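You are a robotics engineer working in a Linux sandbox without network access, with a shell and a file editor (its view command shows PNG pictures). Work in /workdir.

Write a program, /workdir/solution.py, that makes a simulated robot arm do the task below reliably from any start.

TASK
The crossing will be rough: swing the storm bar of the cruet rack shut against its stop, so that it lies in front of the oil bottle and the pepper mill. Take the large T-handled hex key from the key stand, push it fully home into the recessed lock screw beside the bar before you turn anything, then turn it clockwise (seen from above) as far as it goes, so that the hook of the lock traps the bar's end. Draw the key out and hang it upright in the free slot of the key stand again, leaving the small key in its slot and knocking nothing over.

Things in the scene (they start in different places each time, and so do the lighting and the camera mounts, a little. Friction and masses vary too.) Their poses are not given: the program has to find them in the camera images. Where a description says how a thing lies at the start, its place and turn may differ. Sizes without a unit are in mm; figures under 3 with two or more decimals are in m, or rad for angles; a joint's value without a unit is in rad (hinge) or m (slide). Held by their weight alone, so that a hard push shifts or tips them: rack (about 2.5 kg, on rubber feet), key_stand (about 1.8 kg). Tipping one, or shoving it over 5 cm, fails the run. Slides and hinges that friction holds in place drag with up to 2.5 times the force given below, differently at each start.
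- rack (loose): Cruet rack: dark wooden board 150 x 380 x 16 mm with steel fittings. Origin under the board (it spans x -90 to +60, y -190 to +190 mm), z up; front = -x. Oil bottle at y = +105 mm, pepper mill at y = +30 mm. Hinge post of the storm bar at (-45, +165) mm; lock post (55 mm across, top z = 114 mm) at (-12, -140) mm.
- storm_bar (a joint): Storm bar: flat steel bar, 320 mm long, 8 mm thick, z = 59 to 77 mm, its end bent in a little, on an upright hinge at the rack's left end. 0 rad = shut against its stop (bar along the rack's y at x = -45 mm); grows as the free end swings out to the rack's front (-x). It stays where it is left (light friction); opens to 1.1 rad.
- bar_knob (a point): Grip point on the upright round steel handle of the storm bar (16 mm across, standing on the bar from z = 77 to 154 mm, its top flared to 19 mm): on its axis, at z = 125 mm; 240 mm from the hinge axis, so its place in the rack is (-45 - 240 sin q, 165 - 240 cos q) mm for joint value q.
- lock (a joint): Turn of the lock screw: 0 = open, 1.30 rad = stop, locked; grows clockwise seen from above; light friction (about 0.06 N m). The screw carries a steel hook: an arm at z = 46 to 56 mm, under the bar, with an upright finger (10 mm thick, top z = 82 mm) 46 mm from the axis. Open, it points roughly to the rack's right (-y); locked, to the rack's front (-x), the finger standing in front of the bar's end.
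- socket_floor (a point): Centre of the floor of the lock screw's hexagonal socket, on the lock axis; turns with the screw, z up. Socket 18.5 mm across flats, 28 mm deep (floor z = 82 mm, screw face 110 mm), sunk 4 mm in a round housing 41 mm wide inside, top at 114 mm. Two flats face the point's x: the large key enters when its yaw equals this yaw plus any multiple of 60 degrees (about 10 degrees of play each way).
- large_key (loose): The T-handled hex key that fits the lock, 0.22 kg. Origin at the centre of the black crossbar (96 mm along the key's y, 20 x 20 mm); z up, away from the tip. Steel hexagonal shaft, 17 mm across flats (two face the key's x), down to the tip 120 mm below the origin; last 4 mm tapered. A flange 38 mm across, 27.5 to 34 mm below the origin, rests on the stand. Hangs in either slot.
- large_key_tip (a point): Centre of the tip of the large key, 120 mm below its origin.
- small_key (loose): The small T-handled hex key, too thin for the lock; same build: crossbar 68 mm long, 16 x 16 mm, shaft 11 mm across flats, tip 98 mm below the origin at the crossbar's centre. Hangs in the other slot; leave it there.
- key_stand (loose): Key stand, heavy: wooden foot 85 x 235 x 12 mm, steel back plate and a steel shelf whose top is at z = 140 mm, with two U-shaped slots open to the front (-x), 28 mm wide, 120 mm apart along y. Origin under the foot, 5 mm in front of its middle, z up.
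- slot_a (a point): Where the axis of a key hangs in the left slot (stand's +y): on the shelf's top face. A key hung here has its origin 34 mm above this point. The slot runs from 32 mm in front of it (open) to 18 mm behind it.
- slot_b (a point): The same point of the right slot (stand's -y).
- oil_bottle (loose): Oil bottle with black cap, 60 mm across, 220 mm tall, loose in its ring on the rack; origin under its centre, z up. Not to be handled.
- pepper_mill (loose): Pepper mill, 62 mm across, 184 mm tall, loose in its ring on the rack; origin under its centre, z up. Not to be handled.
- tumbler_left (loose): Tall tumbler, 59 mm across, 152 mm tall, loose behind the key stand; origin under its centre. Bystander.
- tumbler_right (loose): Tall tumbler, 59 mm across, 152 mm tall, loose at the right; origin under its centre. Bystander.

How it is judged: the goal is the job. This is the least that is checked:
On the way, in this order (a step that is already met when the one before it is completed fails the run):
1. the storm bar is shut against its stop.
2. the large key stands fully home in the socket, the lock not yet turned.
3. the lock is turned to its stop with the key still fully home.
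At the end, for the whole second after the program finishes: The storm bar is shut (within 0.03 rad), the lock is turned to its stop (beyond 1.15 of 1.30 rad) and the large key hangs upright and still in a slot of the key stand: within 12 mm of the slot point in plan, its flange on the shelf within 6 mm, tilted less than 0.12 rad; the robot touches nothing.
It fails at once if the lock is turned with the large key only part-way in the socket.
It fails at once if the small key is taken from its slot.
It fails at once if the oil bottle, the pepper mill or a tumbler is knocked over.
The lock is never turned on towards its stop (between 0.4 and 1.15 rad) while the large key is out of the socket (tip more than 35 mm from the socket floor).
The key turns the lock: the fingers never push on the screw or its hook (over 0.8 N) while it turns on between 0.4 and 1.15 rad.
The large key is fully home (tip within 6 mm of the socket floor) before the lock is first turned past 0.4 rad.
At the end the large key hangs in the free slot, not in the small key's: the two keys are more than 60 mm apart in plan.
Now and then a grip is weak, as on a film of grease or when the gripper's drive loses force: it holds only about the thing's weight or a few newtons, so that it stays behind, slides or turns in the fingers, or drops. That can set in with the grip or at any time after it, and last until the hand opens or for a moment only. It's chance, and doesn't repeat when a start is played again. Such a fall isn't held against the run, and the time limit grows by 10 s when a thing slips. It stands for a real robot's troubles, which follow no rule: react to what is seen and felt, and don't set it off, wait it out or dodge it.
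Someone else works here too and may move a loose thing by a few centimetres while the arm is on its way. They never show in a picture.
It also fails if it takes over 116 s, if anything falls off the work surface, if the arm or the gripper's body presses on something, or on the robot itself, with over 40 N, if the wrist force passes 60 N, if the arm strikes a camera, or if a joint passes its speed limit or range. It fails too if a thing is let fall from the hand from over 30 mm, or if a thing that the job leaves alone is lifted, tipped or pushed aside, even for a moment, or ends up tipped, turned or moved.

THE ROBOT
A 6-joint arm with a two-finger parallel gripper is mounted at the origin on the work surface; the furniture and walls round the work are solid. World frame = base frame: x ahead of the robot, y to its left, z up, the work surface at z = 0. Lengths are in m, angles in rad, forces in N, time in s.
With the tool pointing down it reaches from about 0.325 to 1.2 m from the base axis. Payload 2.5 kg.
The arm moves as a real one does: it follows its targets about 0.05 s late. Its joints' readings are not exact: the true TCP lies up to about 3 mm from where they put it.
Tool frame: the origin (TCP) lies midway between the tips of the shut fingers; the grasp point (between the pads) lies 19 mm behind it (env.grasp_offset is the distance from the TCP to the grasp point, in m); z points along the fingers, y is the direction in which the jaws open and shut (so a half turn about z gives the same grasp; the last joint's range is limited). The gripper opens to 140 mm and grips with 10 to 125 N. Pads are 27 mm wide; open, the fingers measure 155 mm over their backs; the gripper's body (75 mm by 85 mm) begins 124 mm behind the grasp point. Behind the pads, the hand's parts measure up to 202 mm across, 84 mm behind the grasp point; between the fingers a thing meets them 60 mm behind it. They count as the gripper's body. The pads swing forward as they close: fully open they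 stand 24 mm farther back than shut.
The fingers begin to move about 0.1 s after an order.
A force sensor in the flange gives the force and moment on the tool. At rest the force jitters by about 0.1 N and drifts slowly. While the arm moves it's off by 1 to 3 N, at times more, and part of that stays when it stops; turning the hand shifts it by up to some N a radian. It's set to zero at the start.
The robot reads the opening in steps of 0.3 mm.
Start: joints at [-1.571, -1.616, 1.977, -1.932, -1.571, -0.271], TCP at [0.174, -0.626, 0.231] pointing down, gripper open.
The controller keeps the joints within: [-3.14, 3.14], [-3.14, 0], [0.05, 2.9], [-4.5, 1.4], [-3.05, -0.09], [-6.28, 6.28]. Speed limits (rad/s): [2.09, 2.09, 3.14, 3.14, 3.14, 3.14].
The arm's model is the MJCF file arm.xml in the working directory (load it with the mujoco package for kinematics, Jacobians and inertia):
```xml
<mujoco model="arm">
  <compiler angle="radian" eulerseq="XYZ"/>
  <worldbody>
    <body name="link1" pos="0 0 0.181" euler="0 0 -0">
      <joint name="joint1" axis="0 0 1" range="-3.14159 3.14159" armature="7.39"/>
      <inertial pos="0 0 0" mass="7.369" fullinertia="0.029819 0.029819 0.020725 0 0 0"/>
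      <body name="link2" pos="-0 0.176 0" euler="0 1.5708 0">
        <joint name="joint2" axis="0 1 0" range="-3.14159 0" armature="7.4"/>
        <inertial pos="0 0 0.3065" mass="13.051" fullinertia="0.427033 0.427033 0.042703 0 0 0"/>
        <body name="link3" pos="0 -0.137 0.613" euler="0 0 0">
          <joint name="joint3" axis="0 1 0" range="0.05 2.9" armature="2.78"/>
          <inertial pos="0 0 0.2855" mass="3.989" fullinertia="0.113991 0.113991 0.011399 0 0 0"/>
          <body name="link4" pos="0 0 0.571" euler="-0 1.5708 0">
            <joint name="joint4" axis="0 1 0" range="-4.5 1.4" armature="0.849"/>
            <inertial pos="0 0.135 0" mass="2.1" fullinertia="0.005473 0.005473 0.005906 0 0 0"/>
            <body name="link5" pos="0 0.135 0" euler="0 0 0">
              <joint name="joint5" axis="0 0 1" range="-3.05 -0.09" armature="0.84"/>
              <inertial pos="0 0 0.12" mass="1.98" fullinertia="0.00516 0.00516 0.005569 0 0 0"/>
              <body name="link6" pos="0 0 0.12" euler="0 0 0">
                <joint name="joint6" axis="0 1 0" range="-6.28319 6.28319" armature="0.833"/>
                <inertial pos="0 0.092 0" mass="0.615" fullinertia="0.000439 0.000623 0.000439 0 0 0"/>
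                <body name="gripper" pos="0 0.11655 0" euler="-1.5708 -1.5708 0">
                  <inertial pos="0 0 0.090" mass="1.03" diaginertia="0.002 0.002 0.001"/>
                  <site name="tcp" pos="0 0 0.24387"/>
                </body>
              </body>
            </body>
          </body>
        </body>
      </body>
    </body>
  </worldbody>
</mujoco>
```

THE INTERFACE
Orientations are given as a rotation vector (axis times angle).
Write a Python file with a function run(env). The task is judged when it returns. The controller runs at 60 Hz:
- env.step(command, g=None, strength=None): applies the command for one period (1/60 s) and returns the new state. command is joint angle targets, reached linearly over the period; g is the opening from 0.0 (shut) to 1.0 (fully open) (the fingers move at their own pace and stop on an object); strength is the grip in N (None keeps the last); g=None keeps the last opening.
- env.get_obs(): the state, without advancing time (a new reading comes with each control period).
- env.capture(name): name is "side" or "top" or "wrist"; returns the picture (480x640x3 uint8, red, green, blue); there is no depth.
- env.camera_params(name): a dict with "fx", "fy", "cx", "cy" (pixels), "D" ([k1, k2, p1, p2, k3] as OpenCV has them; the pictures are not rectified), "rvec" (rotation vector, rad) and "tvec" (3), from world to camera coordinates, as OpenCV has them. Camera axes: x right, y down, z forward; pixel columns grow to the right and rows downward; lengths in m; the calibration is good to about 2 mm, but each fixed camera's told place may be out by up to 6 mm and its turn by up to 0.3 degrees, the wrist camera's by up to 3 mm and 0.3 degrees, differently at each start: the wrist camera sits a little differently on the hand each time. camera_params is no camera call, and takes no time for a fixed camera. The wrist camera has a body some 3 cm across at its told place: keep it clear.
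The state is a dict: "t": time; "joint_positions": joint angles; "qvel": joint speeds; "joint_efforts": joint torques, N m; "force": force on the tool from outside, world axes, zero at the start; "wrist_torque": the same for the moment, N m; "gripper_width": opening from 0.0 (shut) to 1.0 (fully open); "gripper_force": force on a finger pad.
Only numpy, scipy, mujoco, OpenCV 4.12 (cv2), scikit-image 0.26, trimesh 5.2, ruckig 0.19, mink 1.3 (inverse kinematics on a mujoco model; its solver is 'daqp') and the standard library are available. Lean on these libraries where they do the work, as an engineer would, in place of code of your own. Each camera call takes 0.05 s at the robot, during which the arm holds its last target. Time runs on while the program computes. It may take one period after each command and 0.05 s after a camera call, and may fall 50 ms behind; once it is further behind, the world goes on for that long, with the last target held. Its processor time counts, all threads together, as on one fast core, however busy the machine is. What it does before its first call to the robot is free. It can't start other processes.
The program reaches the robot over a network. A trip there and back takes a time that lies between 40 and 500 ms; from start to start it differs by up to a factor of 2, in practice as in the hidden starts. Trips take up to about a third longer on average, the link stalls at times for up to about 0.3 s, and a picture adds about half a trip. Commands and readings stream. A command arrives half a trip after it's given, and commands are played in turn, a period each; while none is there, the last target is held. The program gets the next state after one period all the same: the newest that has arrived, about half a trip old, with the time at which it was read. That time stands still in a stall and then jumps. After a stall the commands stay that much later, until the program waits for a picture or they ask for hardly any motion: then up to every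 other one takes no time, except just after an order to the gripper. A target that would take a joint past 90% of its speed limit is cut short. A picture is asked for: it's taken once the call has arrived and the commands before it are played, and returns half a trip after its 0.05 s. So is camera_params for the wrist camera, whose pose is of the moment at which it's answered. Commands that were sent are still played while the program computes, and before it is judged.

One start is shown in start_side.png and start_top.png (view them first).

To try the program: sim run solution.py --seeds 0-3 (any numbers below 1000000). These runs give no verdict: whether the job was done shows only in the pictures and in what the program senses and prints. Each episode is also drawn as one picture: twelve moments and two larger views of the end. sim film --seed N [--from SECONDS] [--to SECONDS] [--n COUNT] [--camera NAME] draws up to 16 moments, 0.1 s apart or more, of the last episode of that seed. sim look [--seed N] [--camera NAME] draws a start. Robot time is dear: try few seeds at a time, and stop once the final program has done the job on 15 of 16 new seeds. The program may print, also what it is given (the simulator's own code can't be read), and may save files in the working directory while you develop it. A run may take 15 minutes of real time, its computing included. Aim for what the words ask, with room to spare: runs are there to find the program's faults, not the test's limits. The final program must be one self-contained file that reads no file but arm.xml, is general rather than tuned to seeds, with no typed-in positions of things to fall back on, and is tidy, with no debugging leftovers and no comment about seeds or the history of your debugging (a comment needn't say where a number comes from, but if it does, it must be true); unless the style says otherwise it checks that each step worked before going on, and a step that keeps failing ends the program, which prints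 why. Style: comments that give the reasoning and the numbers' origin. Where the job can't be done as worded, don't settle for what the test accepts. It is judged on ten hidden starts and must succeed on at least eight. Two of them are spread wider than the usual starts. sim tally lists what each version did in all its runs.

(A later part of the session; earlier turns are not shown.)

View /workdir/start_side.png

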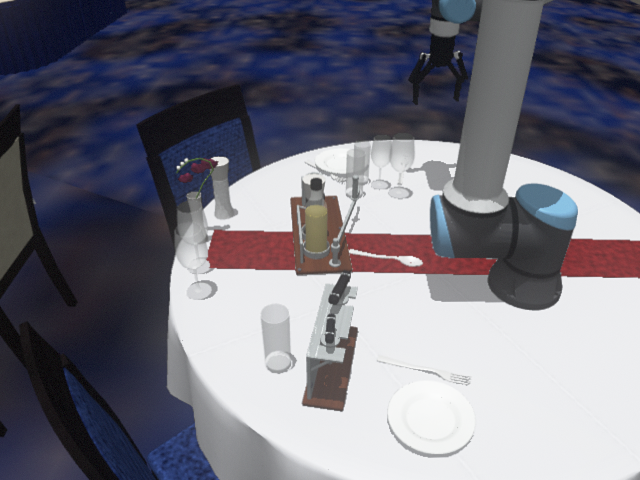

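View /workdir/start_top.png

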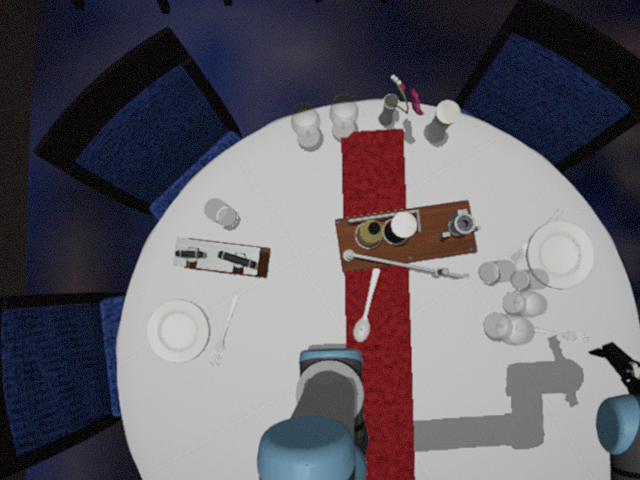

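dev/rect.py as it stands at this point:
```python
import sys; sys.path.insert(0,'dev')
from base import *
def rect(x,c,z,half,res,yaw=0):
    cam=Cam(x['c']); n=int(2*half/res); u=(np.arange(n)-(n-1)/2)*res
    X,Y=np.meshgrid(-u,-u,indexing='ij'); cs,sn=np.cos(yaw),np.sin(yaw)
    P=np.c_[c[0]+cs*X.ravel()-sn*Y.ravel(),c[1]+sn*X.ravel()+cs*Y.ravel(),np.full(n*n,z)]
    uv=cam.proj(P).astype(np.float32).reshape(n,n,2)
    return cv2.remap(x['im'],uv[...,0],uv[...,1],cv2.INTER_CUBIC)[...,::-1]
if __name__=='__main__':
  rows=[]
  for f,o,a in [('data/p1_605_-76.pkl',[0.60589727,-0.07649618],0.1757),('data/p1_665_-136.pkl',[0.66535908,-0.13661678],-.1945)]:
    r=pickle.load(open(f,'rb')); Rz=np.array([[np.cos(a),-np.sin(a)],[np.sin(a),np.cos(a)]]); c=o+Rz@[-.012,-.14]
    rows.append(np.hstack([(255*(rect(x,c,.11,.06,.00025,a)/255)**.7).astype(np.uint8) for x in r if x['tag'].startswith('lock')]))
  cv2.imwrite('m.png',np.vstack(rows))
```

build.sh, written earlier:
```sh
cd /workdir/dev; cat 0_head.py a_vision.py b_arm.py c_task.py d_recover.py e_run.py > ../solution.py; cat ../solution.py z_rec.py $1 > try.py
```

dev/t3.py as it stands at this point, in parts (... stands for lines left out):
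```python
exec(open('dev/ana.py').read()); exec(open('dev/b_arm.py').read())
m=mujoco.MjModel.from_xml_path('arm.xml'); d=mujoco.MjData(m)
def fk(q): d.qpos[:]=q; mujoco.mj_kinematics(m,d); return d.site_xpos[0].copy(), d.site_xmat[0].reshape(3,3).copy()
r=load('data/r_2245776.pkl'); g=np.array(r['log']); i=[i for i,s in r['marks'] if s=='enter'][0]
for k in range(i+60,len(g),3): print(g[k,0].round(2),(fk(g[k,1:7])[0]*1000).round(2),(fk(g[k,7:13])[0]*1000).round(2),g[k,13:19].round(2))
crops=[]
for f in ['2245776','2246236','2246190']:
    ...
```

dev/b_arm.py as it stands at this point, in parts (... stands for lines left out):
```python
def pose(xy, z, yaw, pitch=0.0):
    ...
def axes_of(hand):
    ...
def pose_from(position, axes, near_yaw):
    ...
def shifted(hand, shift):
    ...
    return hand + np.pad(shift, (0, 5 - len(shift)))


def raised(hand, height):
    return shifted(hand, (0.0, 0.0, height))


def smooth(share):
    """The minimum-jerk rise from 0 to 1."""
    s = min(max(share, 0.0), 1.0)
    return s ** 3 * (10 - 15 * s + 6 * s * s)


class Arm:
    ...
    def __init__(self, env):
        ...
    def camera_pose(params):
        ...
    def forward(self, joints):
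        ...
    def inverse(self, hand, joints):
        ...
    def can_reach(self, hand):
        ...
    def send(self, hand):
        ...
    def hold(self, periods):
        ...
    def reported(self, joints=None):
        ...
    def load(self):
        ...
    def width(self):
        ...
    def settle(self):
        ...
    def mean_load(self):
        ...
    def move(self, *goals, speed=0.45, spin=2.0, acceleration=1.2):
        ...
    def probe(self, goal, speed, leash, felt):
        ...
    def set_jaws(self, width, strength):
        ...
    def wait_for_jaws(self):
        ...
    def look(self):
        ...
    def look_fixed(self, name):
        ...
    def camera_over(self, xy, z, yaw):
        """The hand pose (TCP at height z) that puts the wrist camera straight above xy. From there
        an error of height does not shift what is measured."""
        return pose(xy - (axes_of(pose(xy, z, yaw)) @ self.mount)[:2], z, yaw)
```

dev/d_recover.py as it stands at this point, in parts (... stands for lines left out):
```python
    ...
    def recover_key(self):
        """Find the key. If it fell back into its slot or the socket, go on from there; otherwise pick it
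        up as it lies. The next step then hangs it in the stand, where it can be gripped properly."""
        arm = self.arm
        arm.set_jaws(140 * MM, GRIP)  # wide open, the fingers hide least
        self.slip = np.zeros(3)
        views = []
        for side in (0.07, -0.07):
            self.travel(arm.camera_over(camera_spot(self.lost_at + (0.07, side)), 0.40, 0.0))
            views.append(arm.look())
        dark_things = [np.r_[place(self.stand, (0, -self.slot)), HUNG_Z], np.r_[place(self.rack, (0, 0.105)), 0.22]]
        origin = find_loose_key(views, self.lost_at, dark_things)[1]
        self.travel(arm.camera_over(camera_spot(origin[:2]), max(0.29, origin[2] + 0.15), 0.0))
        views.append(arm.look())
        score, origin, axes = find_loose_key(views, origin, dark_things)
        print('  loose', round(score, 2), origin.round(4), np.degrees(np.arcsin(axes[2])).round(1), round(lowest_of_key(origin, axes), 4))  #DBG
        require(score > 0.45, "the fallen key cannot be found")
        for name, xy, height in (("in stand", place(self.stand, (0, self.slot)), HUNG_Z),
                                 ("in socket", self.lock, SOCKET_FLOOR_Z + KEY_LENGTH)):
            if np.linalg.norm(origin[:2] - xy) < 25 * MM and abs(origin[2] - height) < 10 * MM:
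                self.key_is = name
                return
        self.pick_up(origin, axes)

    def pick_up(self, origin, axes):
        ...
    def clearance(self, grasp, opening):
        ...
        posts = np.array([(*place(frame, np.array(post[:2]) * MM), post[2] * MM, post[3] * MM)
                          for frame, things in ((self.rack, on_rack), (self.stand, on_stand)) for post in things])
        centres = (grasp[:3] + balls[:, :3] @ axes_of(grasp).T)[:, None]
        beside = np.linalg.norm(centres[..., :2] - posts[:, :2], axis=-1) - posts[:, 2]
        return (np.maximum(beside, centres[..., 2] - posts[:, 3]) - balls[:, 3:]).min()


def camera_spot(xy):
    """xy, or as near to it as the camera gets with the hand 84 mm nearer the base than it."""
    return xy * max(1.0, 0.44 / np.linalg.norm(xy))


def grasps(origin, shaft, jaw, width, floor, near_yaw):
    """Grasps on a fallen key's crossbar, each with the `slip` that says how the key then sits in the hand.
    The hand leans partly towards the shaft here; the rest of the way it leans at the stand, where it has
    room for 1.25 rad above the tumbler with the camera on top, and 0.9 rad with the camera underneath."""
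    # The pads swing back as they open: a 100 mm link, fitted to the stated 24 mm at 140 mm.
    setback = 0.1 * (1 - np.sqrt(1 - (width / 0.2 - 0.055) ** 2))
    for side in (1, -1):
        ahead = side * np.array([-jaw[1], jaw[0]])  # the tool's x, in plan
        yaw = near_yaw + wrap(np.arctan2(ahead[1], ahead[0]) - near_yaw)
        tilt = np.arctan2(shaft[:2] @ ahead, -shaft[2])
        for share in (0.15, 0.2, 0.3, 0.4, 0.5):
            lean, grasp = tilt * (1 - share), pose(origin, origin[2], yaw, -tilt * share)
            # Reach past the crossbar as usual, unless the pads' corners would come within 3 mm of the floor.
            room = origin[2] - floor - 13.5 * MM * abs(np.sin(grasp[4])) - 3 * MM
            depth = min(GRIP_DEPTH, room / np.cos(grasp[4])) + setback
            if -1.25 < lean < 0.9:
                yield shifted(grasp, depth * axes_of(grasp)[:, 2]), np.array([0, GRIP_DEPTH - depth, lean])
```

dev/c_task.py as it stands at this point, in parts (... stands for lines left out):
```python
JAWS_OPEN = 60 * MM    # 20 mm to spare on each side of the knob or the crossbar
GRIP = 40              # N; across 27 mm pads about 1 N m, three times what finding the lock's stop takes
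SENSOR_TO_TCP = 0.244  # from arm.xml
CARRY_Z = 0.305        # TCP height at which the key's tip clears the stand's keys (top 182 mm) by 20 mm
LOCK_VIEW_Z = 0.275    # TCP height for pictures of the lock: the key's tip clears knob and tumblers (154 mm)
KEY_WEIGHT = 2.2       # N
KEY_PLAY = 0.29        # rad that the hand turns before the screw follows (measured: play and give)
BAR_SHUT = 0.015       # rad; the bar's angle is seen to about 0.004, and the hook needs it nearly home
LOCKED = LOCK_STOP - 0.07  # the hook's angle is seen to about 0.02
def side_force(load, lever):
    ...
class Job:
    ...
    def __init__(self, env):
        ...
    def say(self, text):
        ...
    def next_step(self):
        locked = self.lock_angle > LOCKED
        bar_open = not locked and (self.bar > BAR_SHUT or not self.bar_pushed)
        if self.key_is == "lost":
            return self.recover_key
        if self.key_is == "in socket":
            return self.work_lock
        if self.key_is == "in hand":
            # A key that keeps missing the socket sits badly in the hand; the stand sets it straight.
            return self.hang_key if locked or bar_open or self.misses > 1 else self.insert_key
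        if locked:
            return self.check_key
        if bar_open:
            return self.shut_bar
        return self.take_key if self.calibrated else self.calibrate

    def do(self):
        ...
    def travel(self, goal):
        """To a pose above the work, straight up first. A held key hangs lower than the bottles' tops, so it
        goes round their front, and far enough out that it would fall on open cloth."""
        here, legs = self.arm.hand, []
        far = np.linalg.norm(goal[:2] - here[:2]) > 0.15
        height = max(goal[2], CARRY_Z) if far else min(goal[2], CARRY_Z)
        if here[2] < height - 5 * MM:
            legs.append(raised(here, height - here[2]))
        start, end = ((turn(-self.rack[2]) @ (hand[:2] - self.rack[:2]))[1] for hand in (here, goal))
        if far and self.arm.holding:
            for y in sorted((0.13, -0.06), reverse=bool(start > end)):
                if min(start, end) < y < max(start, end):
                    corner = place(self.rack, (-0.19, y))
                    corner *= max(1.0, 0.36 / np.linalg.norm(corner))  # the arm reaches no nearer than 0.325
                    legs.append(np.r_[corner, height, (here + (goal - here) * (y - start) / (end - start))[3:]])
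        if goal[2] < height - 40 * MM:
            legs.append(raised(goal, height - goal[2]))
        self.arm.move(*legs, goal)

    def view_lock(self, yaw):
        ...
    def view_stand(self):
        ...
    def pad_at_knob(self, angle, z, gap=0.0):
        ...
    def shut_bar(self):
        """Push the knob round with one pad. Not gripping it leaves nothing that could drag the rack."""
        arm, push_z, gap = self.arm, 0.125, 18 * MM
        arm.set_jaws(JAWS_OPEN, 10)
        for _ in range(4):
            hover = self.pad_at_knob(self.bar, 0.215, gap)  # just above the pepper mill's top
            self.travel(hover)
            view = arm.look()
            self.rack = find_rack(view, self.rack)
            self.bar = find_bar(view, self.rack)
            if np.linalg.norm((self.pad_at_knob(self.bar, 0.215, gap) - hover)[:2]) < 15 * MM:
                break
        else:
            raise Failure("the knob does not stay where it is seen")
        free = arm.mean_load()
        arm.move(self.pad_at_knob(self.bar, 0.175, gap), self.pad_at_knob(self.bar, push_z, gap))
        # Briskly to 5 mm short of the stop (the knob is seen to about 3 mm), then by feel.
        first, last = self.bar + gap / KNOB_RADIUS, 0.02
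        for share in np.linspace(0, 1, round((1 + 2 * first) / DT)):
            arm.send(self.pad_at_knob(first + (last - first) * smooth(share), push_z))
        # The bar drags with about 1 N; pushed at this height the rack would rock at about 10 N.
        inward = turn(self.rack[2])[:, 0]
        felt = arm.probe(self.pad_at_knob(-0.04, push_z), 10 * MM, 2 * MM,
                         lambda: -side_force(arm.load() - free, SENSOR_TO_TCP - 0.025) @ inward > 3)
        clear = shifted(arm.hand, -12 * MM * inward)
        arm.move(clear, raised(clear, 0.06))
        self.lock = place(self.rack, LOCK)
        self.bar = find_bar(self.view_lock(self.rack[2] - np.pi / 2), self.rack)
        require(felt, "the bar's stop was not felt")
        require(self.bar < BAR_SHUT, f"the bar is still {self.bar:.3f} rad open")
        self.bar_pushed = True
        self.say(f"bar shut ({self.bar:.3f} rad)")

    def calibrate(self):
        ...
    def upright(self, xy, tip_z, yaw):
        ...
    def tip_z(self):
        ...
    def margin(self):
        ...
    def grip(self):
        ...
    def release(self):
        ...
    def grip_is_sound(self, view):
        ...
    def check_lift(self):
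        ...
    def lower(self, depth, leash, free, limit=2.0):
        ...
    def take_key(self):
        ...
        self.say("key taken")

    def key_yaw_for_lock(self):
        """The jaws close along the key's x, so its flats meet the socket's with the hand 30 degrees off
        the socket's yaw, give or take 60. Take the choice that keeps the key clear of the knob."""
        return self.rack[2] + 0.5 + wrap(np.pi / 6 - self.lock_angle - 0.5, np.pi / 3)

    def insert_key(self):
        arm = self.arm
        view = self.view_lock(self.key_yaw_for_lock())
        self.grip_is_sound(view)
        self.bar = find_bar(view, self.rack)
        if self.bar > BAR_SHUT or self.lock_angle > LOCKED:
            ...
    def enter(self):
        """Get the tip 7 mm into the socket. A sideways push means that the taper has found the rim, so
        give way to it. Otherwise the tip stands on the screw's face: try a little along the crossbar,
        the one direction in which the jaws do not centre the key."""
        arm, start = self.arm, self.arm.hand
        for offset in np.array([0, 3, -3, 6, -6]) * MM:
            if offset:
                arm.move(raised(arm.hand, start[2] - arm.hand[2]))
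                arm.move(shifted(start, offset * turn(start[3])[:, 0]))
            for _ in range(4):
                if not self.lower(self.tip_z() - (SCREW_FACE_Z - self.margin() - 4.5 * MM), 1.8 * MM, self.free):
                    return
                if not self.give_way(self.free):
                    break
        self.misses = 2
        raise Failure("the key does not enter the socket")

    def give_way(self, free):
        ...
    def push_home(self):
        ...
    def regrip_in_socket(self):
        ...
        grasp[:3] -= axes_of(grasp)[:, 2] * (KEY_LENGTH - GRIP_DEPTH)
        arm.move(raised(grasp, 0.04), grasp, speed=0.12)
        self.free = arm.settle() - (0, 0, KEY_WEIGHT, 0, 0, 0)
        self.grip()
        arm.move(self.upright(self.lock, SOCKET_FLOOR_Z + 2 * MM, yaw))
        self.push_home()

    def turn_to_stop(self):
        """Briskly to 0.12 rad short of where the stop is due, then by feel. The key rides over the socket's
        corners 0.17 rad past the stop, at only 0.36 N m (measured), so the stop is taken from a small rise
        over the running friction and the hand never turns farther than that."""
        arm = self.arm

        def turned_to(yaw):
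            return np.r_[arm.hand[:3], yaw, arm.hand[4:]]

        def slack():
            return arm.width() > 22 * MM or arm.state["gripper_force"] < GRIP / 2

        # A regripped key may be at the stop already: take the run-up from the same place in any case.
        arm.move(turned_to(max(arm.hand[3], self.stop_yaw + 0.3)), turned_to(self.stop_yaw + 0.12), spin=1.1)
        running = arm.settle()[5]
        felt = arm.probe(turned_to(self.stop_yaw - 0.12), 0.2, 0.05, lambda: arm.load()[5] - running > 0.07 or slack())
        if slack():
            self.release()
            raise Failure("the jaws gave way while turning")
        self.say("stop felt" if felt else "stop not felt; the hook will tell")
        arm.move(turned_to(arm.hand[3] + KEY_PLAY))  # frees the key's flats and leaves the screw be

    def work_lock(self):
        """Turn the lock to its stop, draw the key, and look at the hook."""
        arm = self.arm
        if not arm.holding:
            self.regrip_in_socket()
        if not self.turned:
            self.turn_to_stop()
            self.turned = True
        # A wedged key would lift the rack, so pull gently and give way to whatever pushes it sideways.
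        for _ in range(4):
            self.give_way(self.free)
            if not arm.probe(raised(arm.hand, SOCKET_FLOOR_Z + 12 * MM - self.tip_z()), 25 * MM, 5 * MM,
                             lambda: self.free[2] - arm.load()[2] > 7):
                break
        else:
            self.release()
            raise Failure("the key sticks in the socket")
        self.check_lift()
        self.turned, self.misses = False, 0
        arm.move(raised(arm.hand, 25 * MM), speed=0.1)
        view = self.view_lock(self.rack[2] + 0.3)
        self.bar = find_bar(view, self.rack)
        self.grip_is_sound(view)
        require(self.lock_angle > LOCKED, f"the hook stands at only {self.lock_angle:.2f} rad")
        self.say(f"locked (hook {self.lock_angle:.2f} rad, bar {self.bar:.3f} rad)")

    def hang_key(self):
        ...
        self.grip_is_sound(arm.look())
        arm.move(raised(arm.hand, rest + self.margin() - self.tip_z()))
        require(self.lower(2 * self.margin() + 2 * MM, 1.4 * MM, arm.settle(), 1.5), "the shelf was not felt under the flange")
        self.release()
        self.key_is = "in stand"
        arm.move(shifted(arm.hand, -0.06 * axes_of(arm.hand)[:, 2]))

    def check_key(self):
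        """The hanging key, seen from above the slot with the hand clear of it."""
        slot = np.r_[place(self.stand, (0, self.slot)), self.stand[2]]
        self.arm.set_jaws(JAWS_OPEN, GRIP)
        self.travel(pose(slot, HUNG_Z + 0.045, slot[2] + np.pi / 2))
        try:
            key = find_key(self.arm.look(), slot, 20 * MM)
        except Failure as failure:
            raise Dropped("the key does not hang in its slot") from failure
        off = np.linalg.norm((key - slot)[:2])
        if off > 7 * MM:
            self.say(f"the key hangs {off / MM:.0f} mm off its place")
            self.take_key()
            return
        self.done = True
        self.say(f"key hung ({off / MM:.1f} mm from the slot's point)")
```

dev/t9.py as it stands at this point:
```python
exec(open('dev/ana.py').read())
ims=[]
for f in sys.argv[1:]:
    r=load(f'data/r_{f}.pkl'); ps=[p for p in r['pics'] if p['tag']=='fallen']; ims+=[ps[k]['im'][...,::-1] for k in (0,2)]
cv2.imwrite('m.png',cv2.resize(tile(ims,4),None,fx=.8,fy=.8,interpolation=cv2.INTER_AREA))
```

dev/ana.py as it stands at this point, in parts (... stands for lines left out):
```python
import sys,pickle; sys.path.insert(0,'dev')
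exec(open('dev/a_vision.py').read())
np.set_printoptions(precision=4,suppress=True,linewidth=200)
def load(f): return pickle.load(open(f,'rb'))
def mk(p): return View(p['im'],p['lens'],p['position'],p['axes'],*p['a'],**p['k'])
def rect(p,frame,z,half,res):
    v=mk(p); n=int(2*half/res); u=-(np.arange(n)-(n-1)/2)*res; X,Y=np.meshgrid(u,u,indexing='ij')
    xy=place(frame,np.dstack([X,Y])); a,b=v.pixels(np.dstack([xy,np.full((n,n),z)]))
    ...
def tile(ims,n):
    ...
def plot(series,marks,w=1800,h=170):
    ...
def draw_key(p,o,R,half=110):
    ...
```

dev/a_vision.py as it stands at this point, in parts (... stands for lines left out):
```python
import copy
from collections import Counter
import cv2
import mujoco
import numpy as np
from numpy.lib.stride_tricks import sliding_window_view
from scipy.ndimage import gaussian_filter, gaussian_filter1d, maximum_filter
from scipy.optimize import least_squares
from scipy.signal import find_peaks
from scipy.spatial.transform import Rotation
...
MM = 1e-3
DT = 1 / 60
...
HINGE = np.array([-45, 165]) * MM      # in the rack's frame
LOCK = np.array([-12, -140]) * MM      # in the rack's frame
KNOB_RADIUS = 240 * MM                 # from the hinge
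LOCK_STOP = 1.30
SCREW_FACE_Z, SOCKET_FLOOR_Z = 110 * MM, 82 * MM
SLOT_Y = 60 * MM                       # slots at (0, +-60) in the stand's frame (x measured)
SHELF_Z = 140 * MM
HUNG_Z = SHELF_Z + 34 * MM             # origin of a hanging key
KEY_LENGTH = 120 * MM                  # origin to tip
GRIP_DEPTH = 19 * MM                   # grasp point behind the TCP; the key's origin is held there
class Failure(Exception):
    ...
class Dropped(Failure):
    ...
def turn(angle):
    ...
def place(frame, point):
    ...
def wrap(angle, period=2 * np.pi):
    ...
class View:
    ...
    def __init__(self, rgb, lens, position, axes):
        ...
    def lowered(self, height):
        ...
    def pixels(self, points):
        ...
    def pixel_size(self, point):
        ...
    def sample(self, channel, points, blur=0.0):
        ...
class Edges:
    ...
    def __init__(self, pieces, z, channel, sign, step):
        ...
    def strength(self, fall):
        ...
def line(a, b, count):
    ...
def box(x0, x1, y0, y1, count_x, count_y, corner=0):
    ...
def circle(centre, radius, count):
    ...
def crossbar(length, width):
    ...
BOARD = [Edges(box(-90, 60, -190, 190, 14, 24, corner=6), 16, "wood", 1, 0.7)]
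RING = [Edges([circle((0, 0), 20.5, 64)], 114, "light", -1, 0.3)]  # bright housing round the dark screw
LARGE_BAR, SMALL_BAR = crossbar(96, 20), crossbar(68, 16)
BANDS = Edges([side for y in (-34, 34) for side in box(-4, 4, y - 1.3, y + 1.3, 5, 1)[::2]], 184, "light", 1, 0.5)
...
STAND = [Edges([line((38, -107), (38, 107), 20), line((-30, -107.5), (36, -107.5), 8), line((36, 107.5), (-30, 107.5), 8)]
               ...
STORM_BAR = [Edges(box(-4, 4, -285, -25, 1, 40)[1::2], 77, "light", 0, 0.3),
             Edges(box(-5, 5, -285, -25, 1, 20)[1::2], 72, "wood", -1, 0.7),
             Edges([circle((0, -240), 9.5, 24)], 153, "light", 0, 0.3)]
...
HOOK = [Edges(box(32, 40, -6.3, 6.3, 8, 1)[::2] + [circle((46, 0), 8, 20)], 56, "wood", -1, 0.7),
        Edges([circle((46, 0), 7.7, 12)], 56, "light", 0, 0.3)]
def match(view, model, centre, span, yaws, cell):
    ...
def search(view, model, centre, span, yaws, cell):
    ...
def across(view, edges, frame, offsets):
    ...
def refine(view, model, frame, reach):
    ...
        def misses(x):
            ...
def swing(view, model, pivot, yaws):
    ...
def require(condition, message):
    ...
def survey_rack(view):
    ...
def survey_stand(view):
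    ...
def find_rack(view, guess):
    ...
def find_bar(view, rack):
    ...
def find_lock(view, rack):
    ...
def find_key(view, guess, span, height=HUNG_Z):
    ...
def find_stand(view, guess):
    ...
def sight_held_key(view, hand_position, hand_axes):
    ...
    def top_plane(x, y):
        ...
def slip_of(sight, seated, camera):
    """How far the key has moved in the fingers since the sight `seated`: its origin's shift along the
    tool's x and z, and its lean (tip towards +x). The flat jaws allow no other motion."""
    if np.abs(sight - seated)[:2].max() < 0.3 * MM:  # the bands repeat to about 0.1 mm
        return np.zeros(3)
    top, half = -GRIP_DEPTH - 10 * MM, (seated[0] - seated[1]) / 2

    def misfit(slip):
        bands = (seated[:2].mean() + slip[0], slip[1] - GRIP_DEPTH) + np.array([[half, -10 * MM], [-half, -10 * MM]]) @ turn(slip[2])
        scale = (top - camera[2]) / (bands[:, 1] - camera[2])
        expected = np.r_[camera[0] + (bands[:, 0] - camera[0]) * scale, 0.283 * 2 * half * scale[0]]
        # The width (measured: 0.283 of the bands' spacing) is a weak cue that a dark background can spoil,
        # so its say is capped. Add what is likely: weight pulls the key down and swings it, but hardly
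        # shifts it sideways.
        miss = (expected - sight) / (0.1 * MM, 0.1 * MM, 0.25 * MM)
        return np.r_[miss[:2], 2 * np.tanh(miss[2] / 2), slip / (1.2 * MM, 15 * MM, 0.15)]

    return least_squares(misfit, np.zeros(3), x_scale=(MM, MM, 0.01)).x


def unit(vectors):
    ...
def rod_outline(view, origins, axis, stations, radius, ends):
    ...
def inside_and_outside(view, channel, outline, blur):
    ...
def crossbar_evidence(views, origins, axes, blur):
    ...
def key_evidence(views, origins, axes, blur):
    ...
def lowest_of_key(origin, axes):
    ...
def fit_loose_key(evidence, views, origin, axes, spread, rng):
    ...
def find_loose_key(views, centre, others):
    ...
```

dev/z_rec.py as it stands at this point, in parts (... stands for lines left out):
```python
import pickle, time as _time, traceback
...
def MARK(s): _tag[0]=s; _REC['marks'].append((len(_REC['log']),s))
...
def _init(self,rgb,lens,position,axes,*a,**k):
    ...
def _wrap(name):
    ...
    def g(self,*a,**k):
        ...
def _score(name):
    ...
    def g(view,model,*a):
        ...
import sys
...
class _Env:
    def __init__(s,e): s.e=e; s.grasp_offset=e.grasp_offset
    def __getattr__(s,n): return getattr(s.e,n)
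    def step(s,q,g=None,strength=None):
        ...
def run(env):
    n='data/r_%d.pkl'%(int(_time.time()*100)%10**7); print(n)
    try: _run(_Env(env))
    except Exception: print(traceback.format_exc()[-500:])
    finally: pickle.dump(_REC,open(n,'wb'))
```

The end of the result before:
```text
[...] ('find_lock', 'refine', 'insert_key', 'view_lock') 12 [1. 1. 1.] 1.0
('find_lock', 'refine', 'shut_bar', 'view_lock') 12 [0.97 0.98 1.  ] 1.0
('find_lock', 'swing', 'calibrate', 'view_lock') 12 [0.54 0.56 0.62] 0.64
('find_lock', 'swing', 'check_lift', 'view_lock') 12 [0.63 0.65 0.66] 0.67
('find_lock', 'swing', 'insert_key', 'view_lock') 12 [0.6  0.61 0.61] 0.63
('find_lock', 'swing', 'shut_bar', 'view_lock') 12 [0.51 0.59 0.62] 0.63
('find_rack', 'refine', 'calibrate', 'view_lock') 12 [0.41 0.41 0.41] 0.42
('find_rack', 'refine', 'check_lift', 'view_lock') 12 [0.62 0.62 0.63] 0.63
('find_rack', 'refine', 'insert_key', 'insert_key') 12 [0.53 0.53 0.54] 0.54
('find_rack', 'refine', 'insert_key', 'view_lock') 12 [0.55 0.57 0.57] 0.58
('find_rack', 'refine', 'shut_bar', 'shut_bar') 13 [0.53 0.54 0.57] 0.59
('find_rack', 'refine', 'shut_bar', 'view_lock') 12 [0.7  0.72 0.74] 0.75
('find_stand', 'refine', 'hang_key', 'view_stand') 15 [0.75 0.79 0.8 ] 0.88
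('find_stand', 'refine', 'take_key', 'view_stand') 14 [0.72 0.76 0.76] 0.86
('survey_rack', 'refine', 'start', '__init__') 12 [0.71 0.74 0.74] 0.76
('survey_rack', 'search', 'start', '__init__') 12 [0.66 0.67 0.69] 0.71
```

```bash
cd /workdir; python - <<'E'
s=open('dev/b_arm.py').read()
s=s.replace('''        an error of height does not shift what is measured."""
        return pose(xy - (axes_of(pose(xy, z, yaw)) @ self.mount)[:2], z, yaw)''','''        an error of height does not shift what is measured."""
        return pose(within_reach(xy - (axes_of(pose(xy, z, yaw)) @ self.mount)[:2]), z, yaw)''')
s=s.replace('''def smooth(''','''def within_reach(xy):
    """xy, pushed outwards if need be: pointing down, the arm reaches no nearer than 0.325."""
    return xy * max(1.0, 0.35 / np.linalg.norm(xy))


def smooth(''')
open('dev/b_arm.py','w').write(s)
s=open('dev/d_recover.py').read()
a=s.index("def camera_spot"); b=s.index("def grasps")
s=s[:a]+s[b:]
s=s.replace("camera_spot(self.lost_at + (0.07, side))","self.lost_at + (0.07, side)").replace("camera_spot(origin[:2])","origin[:2]")
open('dev/d_recover.py','w').write(s)
s=open('dev/c_task.py').read()
s=s.replace('''                    corner = place(self.rack, (-0.19, y))
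                    corner *= max(1.0, 0.36 / np.linalg.norm(corner))  # the arm reaches no nearer than 0.325
''','''                    corner = within_reach(place(self.rack, (-0.19, y)))
''')
a=s.index("        # Briskly to 5 mm short"); b=s.index("        clear = shifted")
s=s[:a]+'''
        def resistance():
            """The bar drags with about 1 N; pushed at this height the rack would rock at about 10 N."""
            return np.linalg.norm(side_force(arm.load() - free, SENSOR_TO_TCP - 25 * MM))

        # Briskly to 5 mm short of the stop (the knob is seen to about 3 mm), then by feel.
        first, last, blocked = self.bar + gap / KNOB_RADIUS, 0.02, 0
        for share in np.linspace(0, 1, round((1 + 2 * first) / DT)):
            arm.send(self.pad_at_knob(first + (last - first) * smooth(share), push_z))
            blocked = blocked + 1 if resistance() > 6 else 0
            if blocked > 6:
                arm.move(arm.reported())
                felt = True
                break
        else:
            felt = arm.probe(self.pad_at_knob(-0.04, push_z), 10 * MM, 2 * MM, lambda: resistance() > 3)
'''+s[b:]
s=s.replace("clear = shifted(arm.hand, -12 * MM * inward)","clear = shifted(arm.hand, -12 * MM * turn(arm.hand[3])[:, 1])")
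s=s.replace('''                arm.move(shifted(start, offset * turn(start[3])[:, 0]))
''','''                arm.move(shifted(start, offset * turn(start[3])[:, 0]))
                self.free = arm.settle()
''')
a=s.index("    def check_key")
s=s[:a]+'''    def check_key(self):
        """Look at the hanging key from above, with the hand well clear of it."""
        arm, slot = self.arm, np.r_[place(self.stand, (0, self.slot)), self.stand[2]]
        self.travel(arm.camera_over(slot[:2], LOCK_VIEW_Z, slot[2] + np.pi / 2))
        try:
            key = find_key(arm.look(), slot, 25 * MM)
        except Failure as failure:
            raise Dropped("the key does not hang in its slot") from failure
        off = np.linalg.norm((key - slot)[:2])
        if off > 7 * MM:
            self.take_key()
            raise Failure(f"the key hung {off / MM:.0f} mm off its place")
        self.done = True
        self.say(f"key hung ({off / MM:.1f} mm from the slot's point)")

'''
open('dev/c_task.py','w').write(s)
E
cat > dev/x_move.py <<'E'

# development only: shift the program's belief (as if the thing had been moved), and let the key slide a little once
_rng=np.random.default_rng(); _plan=set(_rng.choice(['shut_bar','take_key','insert_key','hang_key'],2,replace=False)); print('moved before',_plan)
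def _shift(name):
    f=getattr(Job,name)
    def g(self):
        if name in _plan:
            _plan.discard(name); a=_rng.uniform(0,6.28); d=np.r_[_rng.uniform(.03,.05)*np.array([np.cos(a),np.sin(a)]),_rng.uniform(-.15,.15)]; print('  shift',name,d.round(3))
            if name in('shut_bar','insert_key'): self.rack=self.rack+d; self.lock=place(self.rack,LOCK)
            else: self.stand=self.stand+d
        return f(self)
    g.__name__=name; setattr(Job,name,g)
for _k in list(_plan): _shift(str(_k))
_leg=_rng.choice(['insert_key','hang_key']); _n=[int(_rng.uniform(25,190))]; _len=int(_rng.integers(4,8)); _send=Arm.send
print('slide',_leg,_n,_len)
def _sneaky(self,h):
    if _tag[0]==_leg or _n[0]<=0:
        _n[0]-=1
        if _n[0]==0: self.opening=.1425
        if _n[0]==-_len and self.opening==.1425: self.opening=0
    _send(self,h)
Arm.send=_sneaky
E
cat > dev/t13.py <<'E'
exec(open('dev/ana.py').read()); exec(open('dev/b_arm.py').read())
a=Arm.__new__(Arm); a.model=mujoco.MjModel.from_xml_path('arm.xml'); a.data=mujoco.MjData(a.model)
for z in (.125,.215,.305,.4):
    q=np.array([-1.571,-1.616,1.977,-1.932,-1.571,-0.271])
    for t in np.linspace(0,1,30): q=a.inverse(pose(np.array([.174,-.626])*(1-t)+t*np.array([.5,0]),.231*(1-t)+z*t,-1.3),q)
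    for r in np.arange(.5,.15,-.005):
        try: q=a.inverse(pose((r,0),z,-1.3),q)
        except Failure as e: print(z,r,e,q); break
import glob
for f in glob.glob('data/r_*'):
    r=load(f); g=np.array(r['log']); M=r['marks']; k=[i for i,(n,s) in enumerate(M) if s=='turn_to_stop'][0]; x=g[M[k][0]:M[k+1][0]]
    print(f,'turn',(x[:,12].max()-x[0,12]).round(2),'Tz max',(x[:,18].max()-x[:5,18].mean()).round(2),'q0',[round(float(r['job']['rack'][2]+np.pi+1.3-s[4]),2) for s in r['scores'] if s[:2]==('swing','find_lock')][2])
E
python dev/t13.py; mv data/r_* old/; sh dev/build.sh x_move.py; sim run dev/try.py --seeds 26-29 | grep -v "drawn"
```

```text
0.125 0.1699999999999997 a pose is out of reach [-1.4637 -3.0642  2.5973 -1.1039 -1.5708 -0.1637]
0.215 0.1699999999999997 a pose is out of reach [-1.4637 -2.9465  2.4428 -1.0671 -1.5708 -0.1637]
0.305 0.1699999999999997 a pose is out of reach [-1.4637 -2.8406  2.2819 -1.012  -1.5708 -0.1637]
0.4 0.1699999999999997 a pose is out of reach [-1.4637 -2.7338  2.104  -0.941  -1.5708 -0.1637]
data/r_2677525.pkl turn 1.56 Tz max 0.24 q0 0.1
data/r_2664250.pkl turn 1.53 Tz max 0.25 q0 0.09
data/r_2664292.pkl turn 1.56 Tz max 0.25 q0 0.05
data/r_2677384.pkl turn 1.53 Tz max 0.16 q0 0.1
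data/r_2677528.pkl turn 1.57 Tz max 0.29 q0 0.08
data/r_2676260.pkl turn 1.53 Tz max 0.35 q0 0.11
data/r_2664253.pkl turn 1.56 Tz max 0.21 q0 0.04
seed 26: ran (62.75 s, 0.76 s of it while the program computed)
  peaks (forces smoothed over 0.04 s; joint_speed as a share of its limit): {'wrist_N': 13.38, 'joint_speed': 0.71}
  printed:
    moved before {np.str_('insert_key'), np.str_('hang_key')}
    slide hang_key [125] 5
    data/r_2700919.pkl
     11.6 s  bar shut (0.002 rad)
     25.6 s  key taken
      shift insert_key [ 0.02  -0.044 -0.026]
     37.6 s  key home (floor felt +0.4 mm from its height)
     41.4 s  stop felt
     46.0 s  locked (hook 1.30 rad, bar -0.002 rad)
      shift hang_key [ 0.034 -0.008  0.127]
       sight [ 34.05 -34.    19.3 ] [ 33.85 -34.55  19.3 ]
       sight [ 34.05 -34.    19.2 ] [ 33.85 -34.55  19.3 ]
       sight [ 34.  -34.   19.5] [ 33.85 -34.55  19.3 ]
     61.3 s  key hung (0.9 mm from the slot's point)
seed 27: ran (66.63 s, 0.7 s of it while the program computed)
  peaks (forces smoothed over 0.04 s; joint_speed as a share of its limit): {'wrist_N': 15.13, 'joint_speed': 0.69}
  printed:
    moved before {np.str_('insert_key'), np.str_('take_key')}
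    slide hang_key [97] 6
    data/r_2700899.pkl
     16.9 s  bar shut (-0.002 rad)
      shift take_key [-0.031  0.028 -0.09 ]
     32.0 s  key taken
      shift insert_key [0.012 0.034 0.011]
     43.9 s  key home (floor felt +0.5 mm from its height)
     48.1 s  stop felt
     52.9 s  locked (hook 1.30 rad, bar 0.002 rad)
     65.2 s  key hung (0.4 mm from the slot's point)
seed 28: ran (61.72 s, 0.72 s of it while the program computed)
  peaks (forces smoothed over 0.04 s; joint_speed as a share of its limit): {'wrist_N': 15.57, 'joint_speed': 0.69}
  printed:
    moved before {np.str_('hang_key'), np.str_('take_key')}
    slide insert_key [180] 5
    data/r_2700914.pkl
     12.8 s  bar shut (-0.002 rad)
      shift take_key [-0.018  0.026 -0.112]
     27.1 s  key taken
       sight [ 33.1 -34.7  19.7] [ 33.15 -34.35  19.2 ]
     35.5 s  weak grip: key -2.9 mm down, leaning 0.02 rad, pads at 41 N
     36.1 s  insert_key: the key is not surely home
     40.9 s  key home (floor felt +0.2 mm from its height)
     44.7 s  stop felt
     48.8 s  locked (hook 1.30 rad, bar 0.002 rad)
      shift hang_key [-0.003 -0.038 -0.108]
     60.4 s  key hung (0.4 mm from the slot's point)
seed 29: ran (76.37 s, 0.78 s of it while the program computed)
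  peaks (forces smoothed over 0.04 s; joint_speed as a share of its limit): {'wrist_N': 14.3, 'joint_speed': 0.7}
  printed:
    moved before {np.str_('take_key'), np.str_('insert_key')}
    slide insert_key [32] 7
    data/r_2700916.pkl
     13.4 s  bar shut (0.002 rad)
      shift take_key [ 0.005  0.04  -0.141]
       sight [ 34.   -33.35  19.2 ] [ 33.15 -35.35  19.4 ]
     27.7 s  weak grip: key 2.6 mm down, leaning 0.01 rad, pads at 47 N
     28.3 s  take_key: the key did not come along
     36.9 s  key taken
      shift insert_key [-0.002 -0.041  0.065]
       sight [ 35.9 -29.1  18.6] [ 33.2  -35.35  19.2 ]
     41.0 s  weak grip: key 9.6 mm down, leaning 0.01 rad, pads at 41 N
       sight [ 35.9 -29.1  18.6] [ 33.2  -35.35  19.2 ]
     42.5 s  weak grip: key 9.6 mm down, leaning 0.01 rad, pads at 41 N
       sight [ 35.9 -29.1  18.6] [ 33.2  -35.35  19.2 ]
     48.9 s  weak grip: key 9.6 mm down, leaning 0.01 rad, pads at 41 N
     49.5 s  insert_key: the key is not surely home
     54.7 s  key home (floor felt +0.2 mm from its height)
     58.7 s  stop felt
     63.3 s  locked (hook 1.30 rad, bar 0.002 rad)
     75.0 s  key hung (0.3 mm from the slot's point)
4 run
```

```bash
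cd /workdir; python - <<'E'
s=open('dev/a_vision.py').read()
s=s.replace("if np.abs(sight - seated)[:2].max() < 0.3 * MM:  # the bands repeat to about 0.1 mm","if np.all(np.abs(sight - seated)[:2] < (0.3 * MM, 0.5 * MM)):  # a change of lighting shifts them by less")
open('dev/a_vision.py','w').write(s)
s=open('dev/b_arm.py').read()
s=s.replace("> 0.29","> 0.32")
open('dev/b_arm.py','w').write(s)
s=open('dev/x_drop.py').read()
s=s.replace("_rng.choice(['insert_key','hang_key']); _n=[int(_rng.uniform(25,190))]","'insert_key'; _n=[int(_rng.uniform(25,150))]")
open('dev/x_drop.py','w').write(s)
E
mv data/r_* old/; sh dev/build.sh x_drop.py; sim run dev/try.py --seeds 30-33 | grep -v "drawn"
```

```text
seed 30: ran (102.79 s, 2.38 s of it while the program computed)
  peaks (forces smoothed over 0.04 s; joint_speed as a share of its limit): {'wrist_N': 17.2, 'joint_speed': 0.72}
  printed:
    inject insert_key [111]
    data/r_2721221.pkl
     13.9 s  bar shut (-0.002 rad)
     28.3 s  key taken
     30.8 s  insert_key: the key has left the fingers
      loose 0.79 [ 0.4273 -0.2786  0.0192] [83.8  4.8  4. ] -0.0019
      grasp [ 0.421 -0.267  0.005 -1.04   0.751] [ 0.    -0.    -0.751] 0.012420314807619143 0.096
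     45.7 s  fallen key picked up
     69.5 s  key taken
     80.3 s  key home (floor felt +0.6 mm from its height)
     84.3 s  stop felt
     89.1 s  locked (hook 1.30 rad, bar -0.002 rad)
    101.3 s  key hung (0.1 mm from the slot's point)
seed 31: ran (100.87 s, 2.17 s of it while the program computed)
  peaks (forces smoothed over 0.04 s; joint_speed as a share of its limit): {'wrist_N': 20.76, 'joint_speed': 0.73}
  printed:
    inject insert_key [81]
    data/r_2721221.pkl
     16.2 s  bar shut (-0.002 rad)
     29.7 s  key taken
     31.6 s  insert_key: the key has left the fingers
      loose 0.78 [ 0.309  -0.1552  0.0482] [-0.5 70.4 19.6] -0.0014
      grasp [ 0.315 -0.146  0.033 -2.189  0.615] [ 0.    -0.    -0.615] 0.16694394180850103 0.02
     45.9 s  fallen key picked up
     69.7 s  key taken
     79.7 s  key home (floor felt +0.4 mm from its height)
     83.4 s  stop felt
     87.8 s  locked (hook 1.29 rad, bar 0.002 rad)
     99.4 s  key hung (0.5 mm from the slot's point)
seed 32: ran (55.76 s, 6.36 s of it while the program computed)
  peaks (forces smoothed over 0.04 s; joint_speed as a share of its limit): {'wrist_N': 8.53, 'joint_speed': 0.68}
  printed:
    inject insert_key [137]
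    data/r_2721221.pkl
     13.5 s  bar shut (0.002 rad)
     27.1 s  key taken
     30.6 s  insert_key: the key has left the fingers
      loose 0.65 [ 0.4672 -0.162   0.0237] [-67.9 -20.1   8.7] -0.0011
      grasp [ 0.464 -0.175  0.002  1.363  0.567] [ 0.    -0.006 -0.851] -0.01942084320664582 0.096
     35.7 s  recover_key: there is no room for the hand round the fallen key
      loose 0.65 [ 0.4672 -0.1622  0.0246] [67.9 20.1  8.8] -0.0004
      grasp [ 0.464 -0.176  0.002  1.364  0.567] [ 0.    -0.007 -0.851] -0.018889523116355778 0.096
     41.8 s  recover_key: there is no room for the hand round the fallen key
      loose 0.65 [ 0.4672 -0.1621  0.0238] [-68.3 -19.6   9. ] -0.0016
      grasp [ 0.464 -0.176  0.002  1.363  0.565] [ 0.    -0.007 -0.848] -0.019277055490510515 0.096
     47.6 s  recover_key: there is no room for the hand round the fallen key
      loose 0.65 [ 0.4672 -0.1621  0.0244] [-67.7 -20.2   9.1] -0.0012
      grasp [ 0.464 -0.176  0.002  1.365  0.565] [ 0.    -0.007 -0.847] -0.01912609543407761 0.096
     53.5 s  recover_key: there is no room for the hand round the fallen key
    Giving up: recover_key failed four times, last because there is no room for the hand round the fallen key
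seed 33: stopped at 116.01 s: out of time (116.01 s, 2.58 s of it while the program computed)
  peaks (forces smoothed over 0.04 s; joint_speed as a share of its limit): {'wrist_N': 12.79, 'joint_speed': 0.67}
  printed:
    inject insert_key [148]
    data/r_2721221.pkl
     14.6 s  bar shut (0.002 rad)
     29.1 s  key taken
     32.7 s  insert_key: the key's bands cannot be seen between the fingers
     33.5 s  insert_key: the key has left the fingers
      loose 0.61 [ 0.4483 -0.3305  0.132 ] [-3.  -5.7 83.6] 0.014
      grasp [ 0.449 -0.33   0.113 -2.759  0.05 ] [ 0.   -0.   -0.05] 0.036218674280101434 0.02
     49.0 s  fallen key picked up
     74.6 s  key taken
    101.2 s  bar shut (0.002 rad)
    112.4 s  key taken
4 run
```

```bash
cd /workdir; sed -i "s|n='data/r_%d.pkl'%(int(_time.time()\*100)%10\*\*7)|n='data/r_%d.pkl'%np.random.default_rng().integers(10**7)|" dev/z_rec.py; sim film --seed 33 --from 31 --to 91 --n 16 --camera wrist; sim film --seed 32 --from 33 --to 36 --n 4 --camera wrist
```

```text
picture: /workdir/pics/part_3_33.png
picture: /workdir/pics/part_4_32.png
```

View /workdir/pics/part_3_33.png

View /workdir/pics/part_4_32.png

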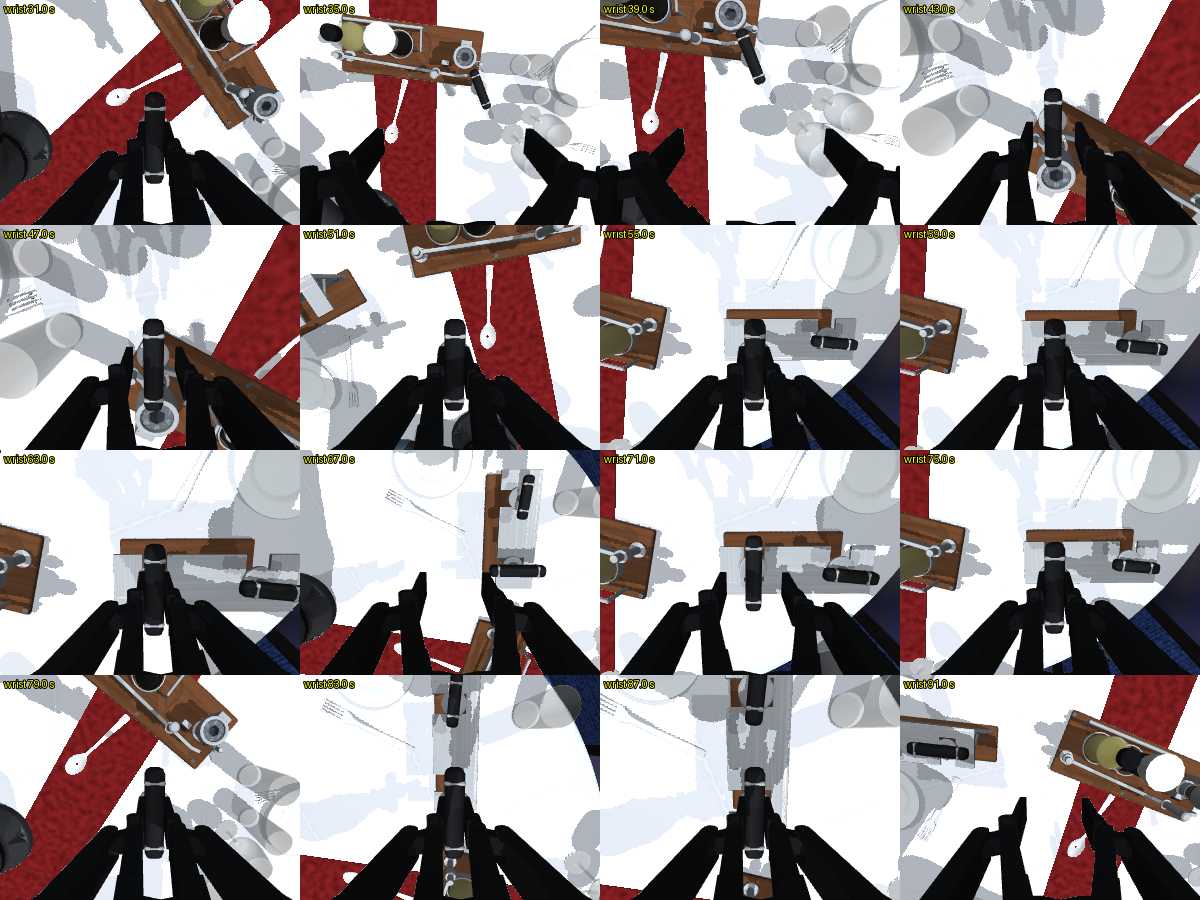

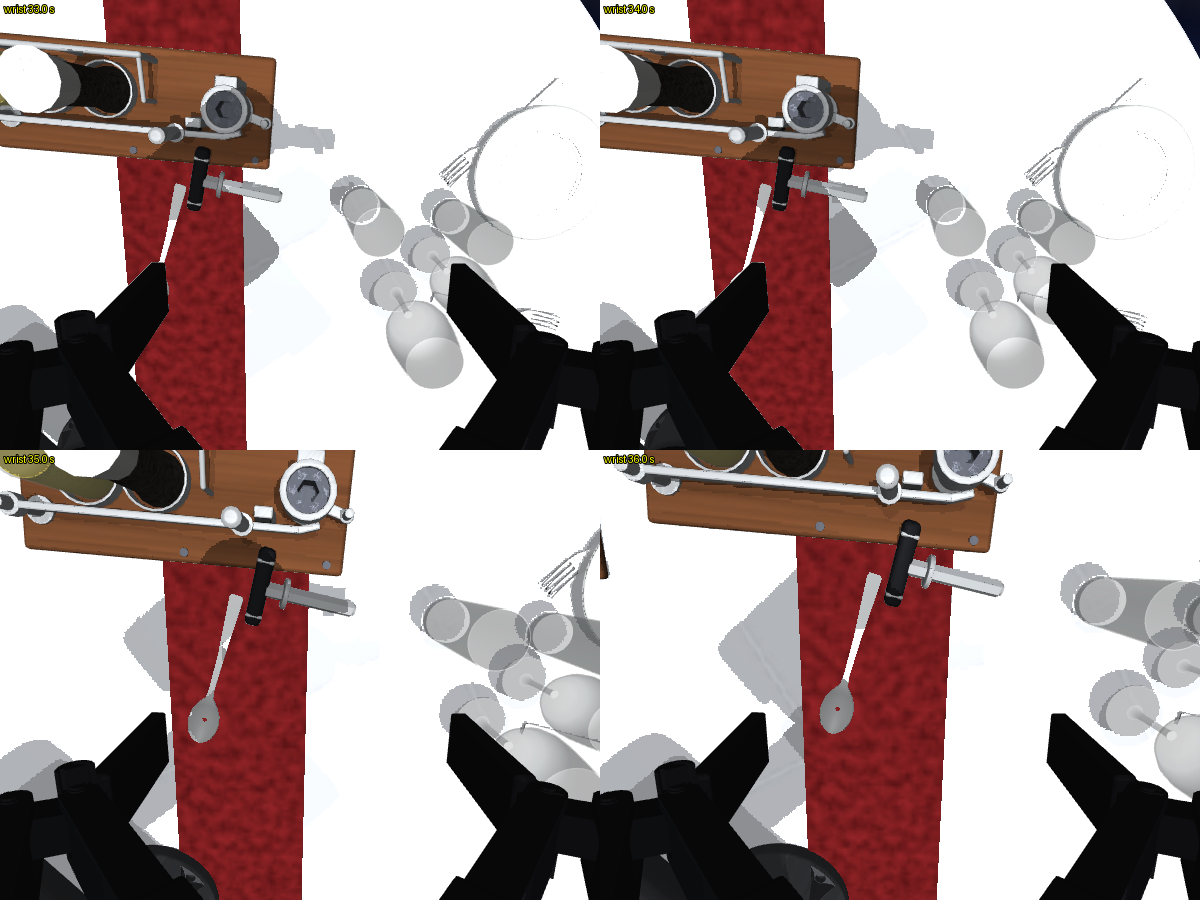

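```bash
cd /workdir; cat > dev/t14.py <<'E'
import sys; sys.path.insert(0,'dev')
from rect import *
r={x['tag']:x for x in pickle.load(open('data/p1_605_-76.pkl','rb'))}
a=rect(r['top'],(.42,-.38),0,.2,.0006); b=rect(r['top'],(.42,-.38),.17,.2,.0006)
s=cv2.resize(r['side']['im'][100:240,320:460,::-1],(666,666),interpolation=cv2.INTER_CUBIC); c=Cam(r['side']['c'])
for xy in [(.335,-.37),(.395,-.415)]:
    for z in (0,.1,.15,.2): u=(c.proj([[*xy,z]])[0]-(320,100))*666/140; cv2.circle(s,tuple(u.astype(int)),3,(0,0,255),-1)
cv2.imwrite('m.png',np.hstack([a,b,s]))
E
python dev/t14.py
```

View /workdir/m.png

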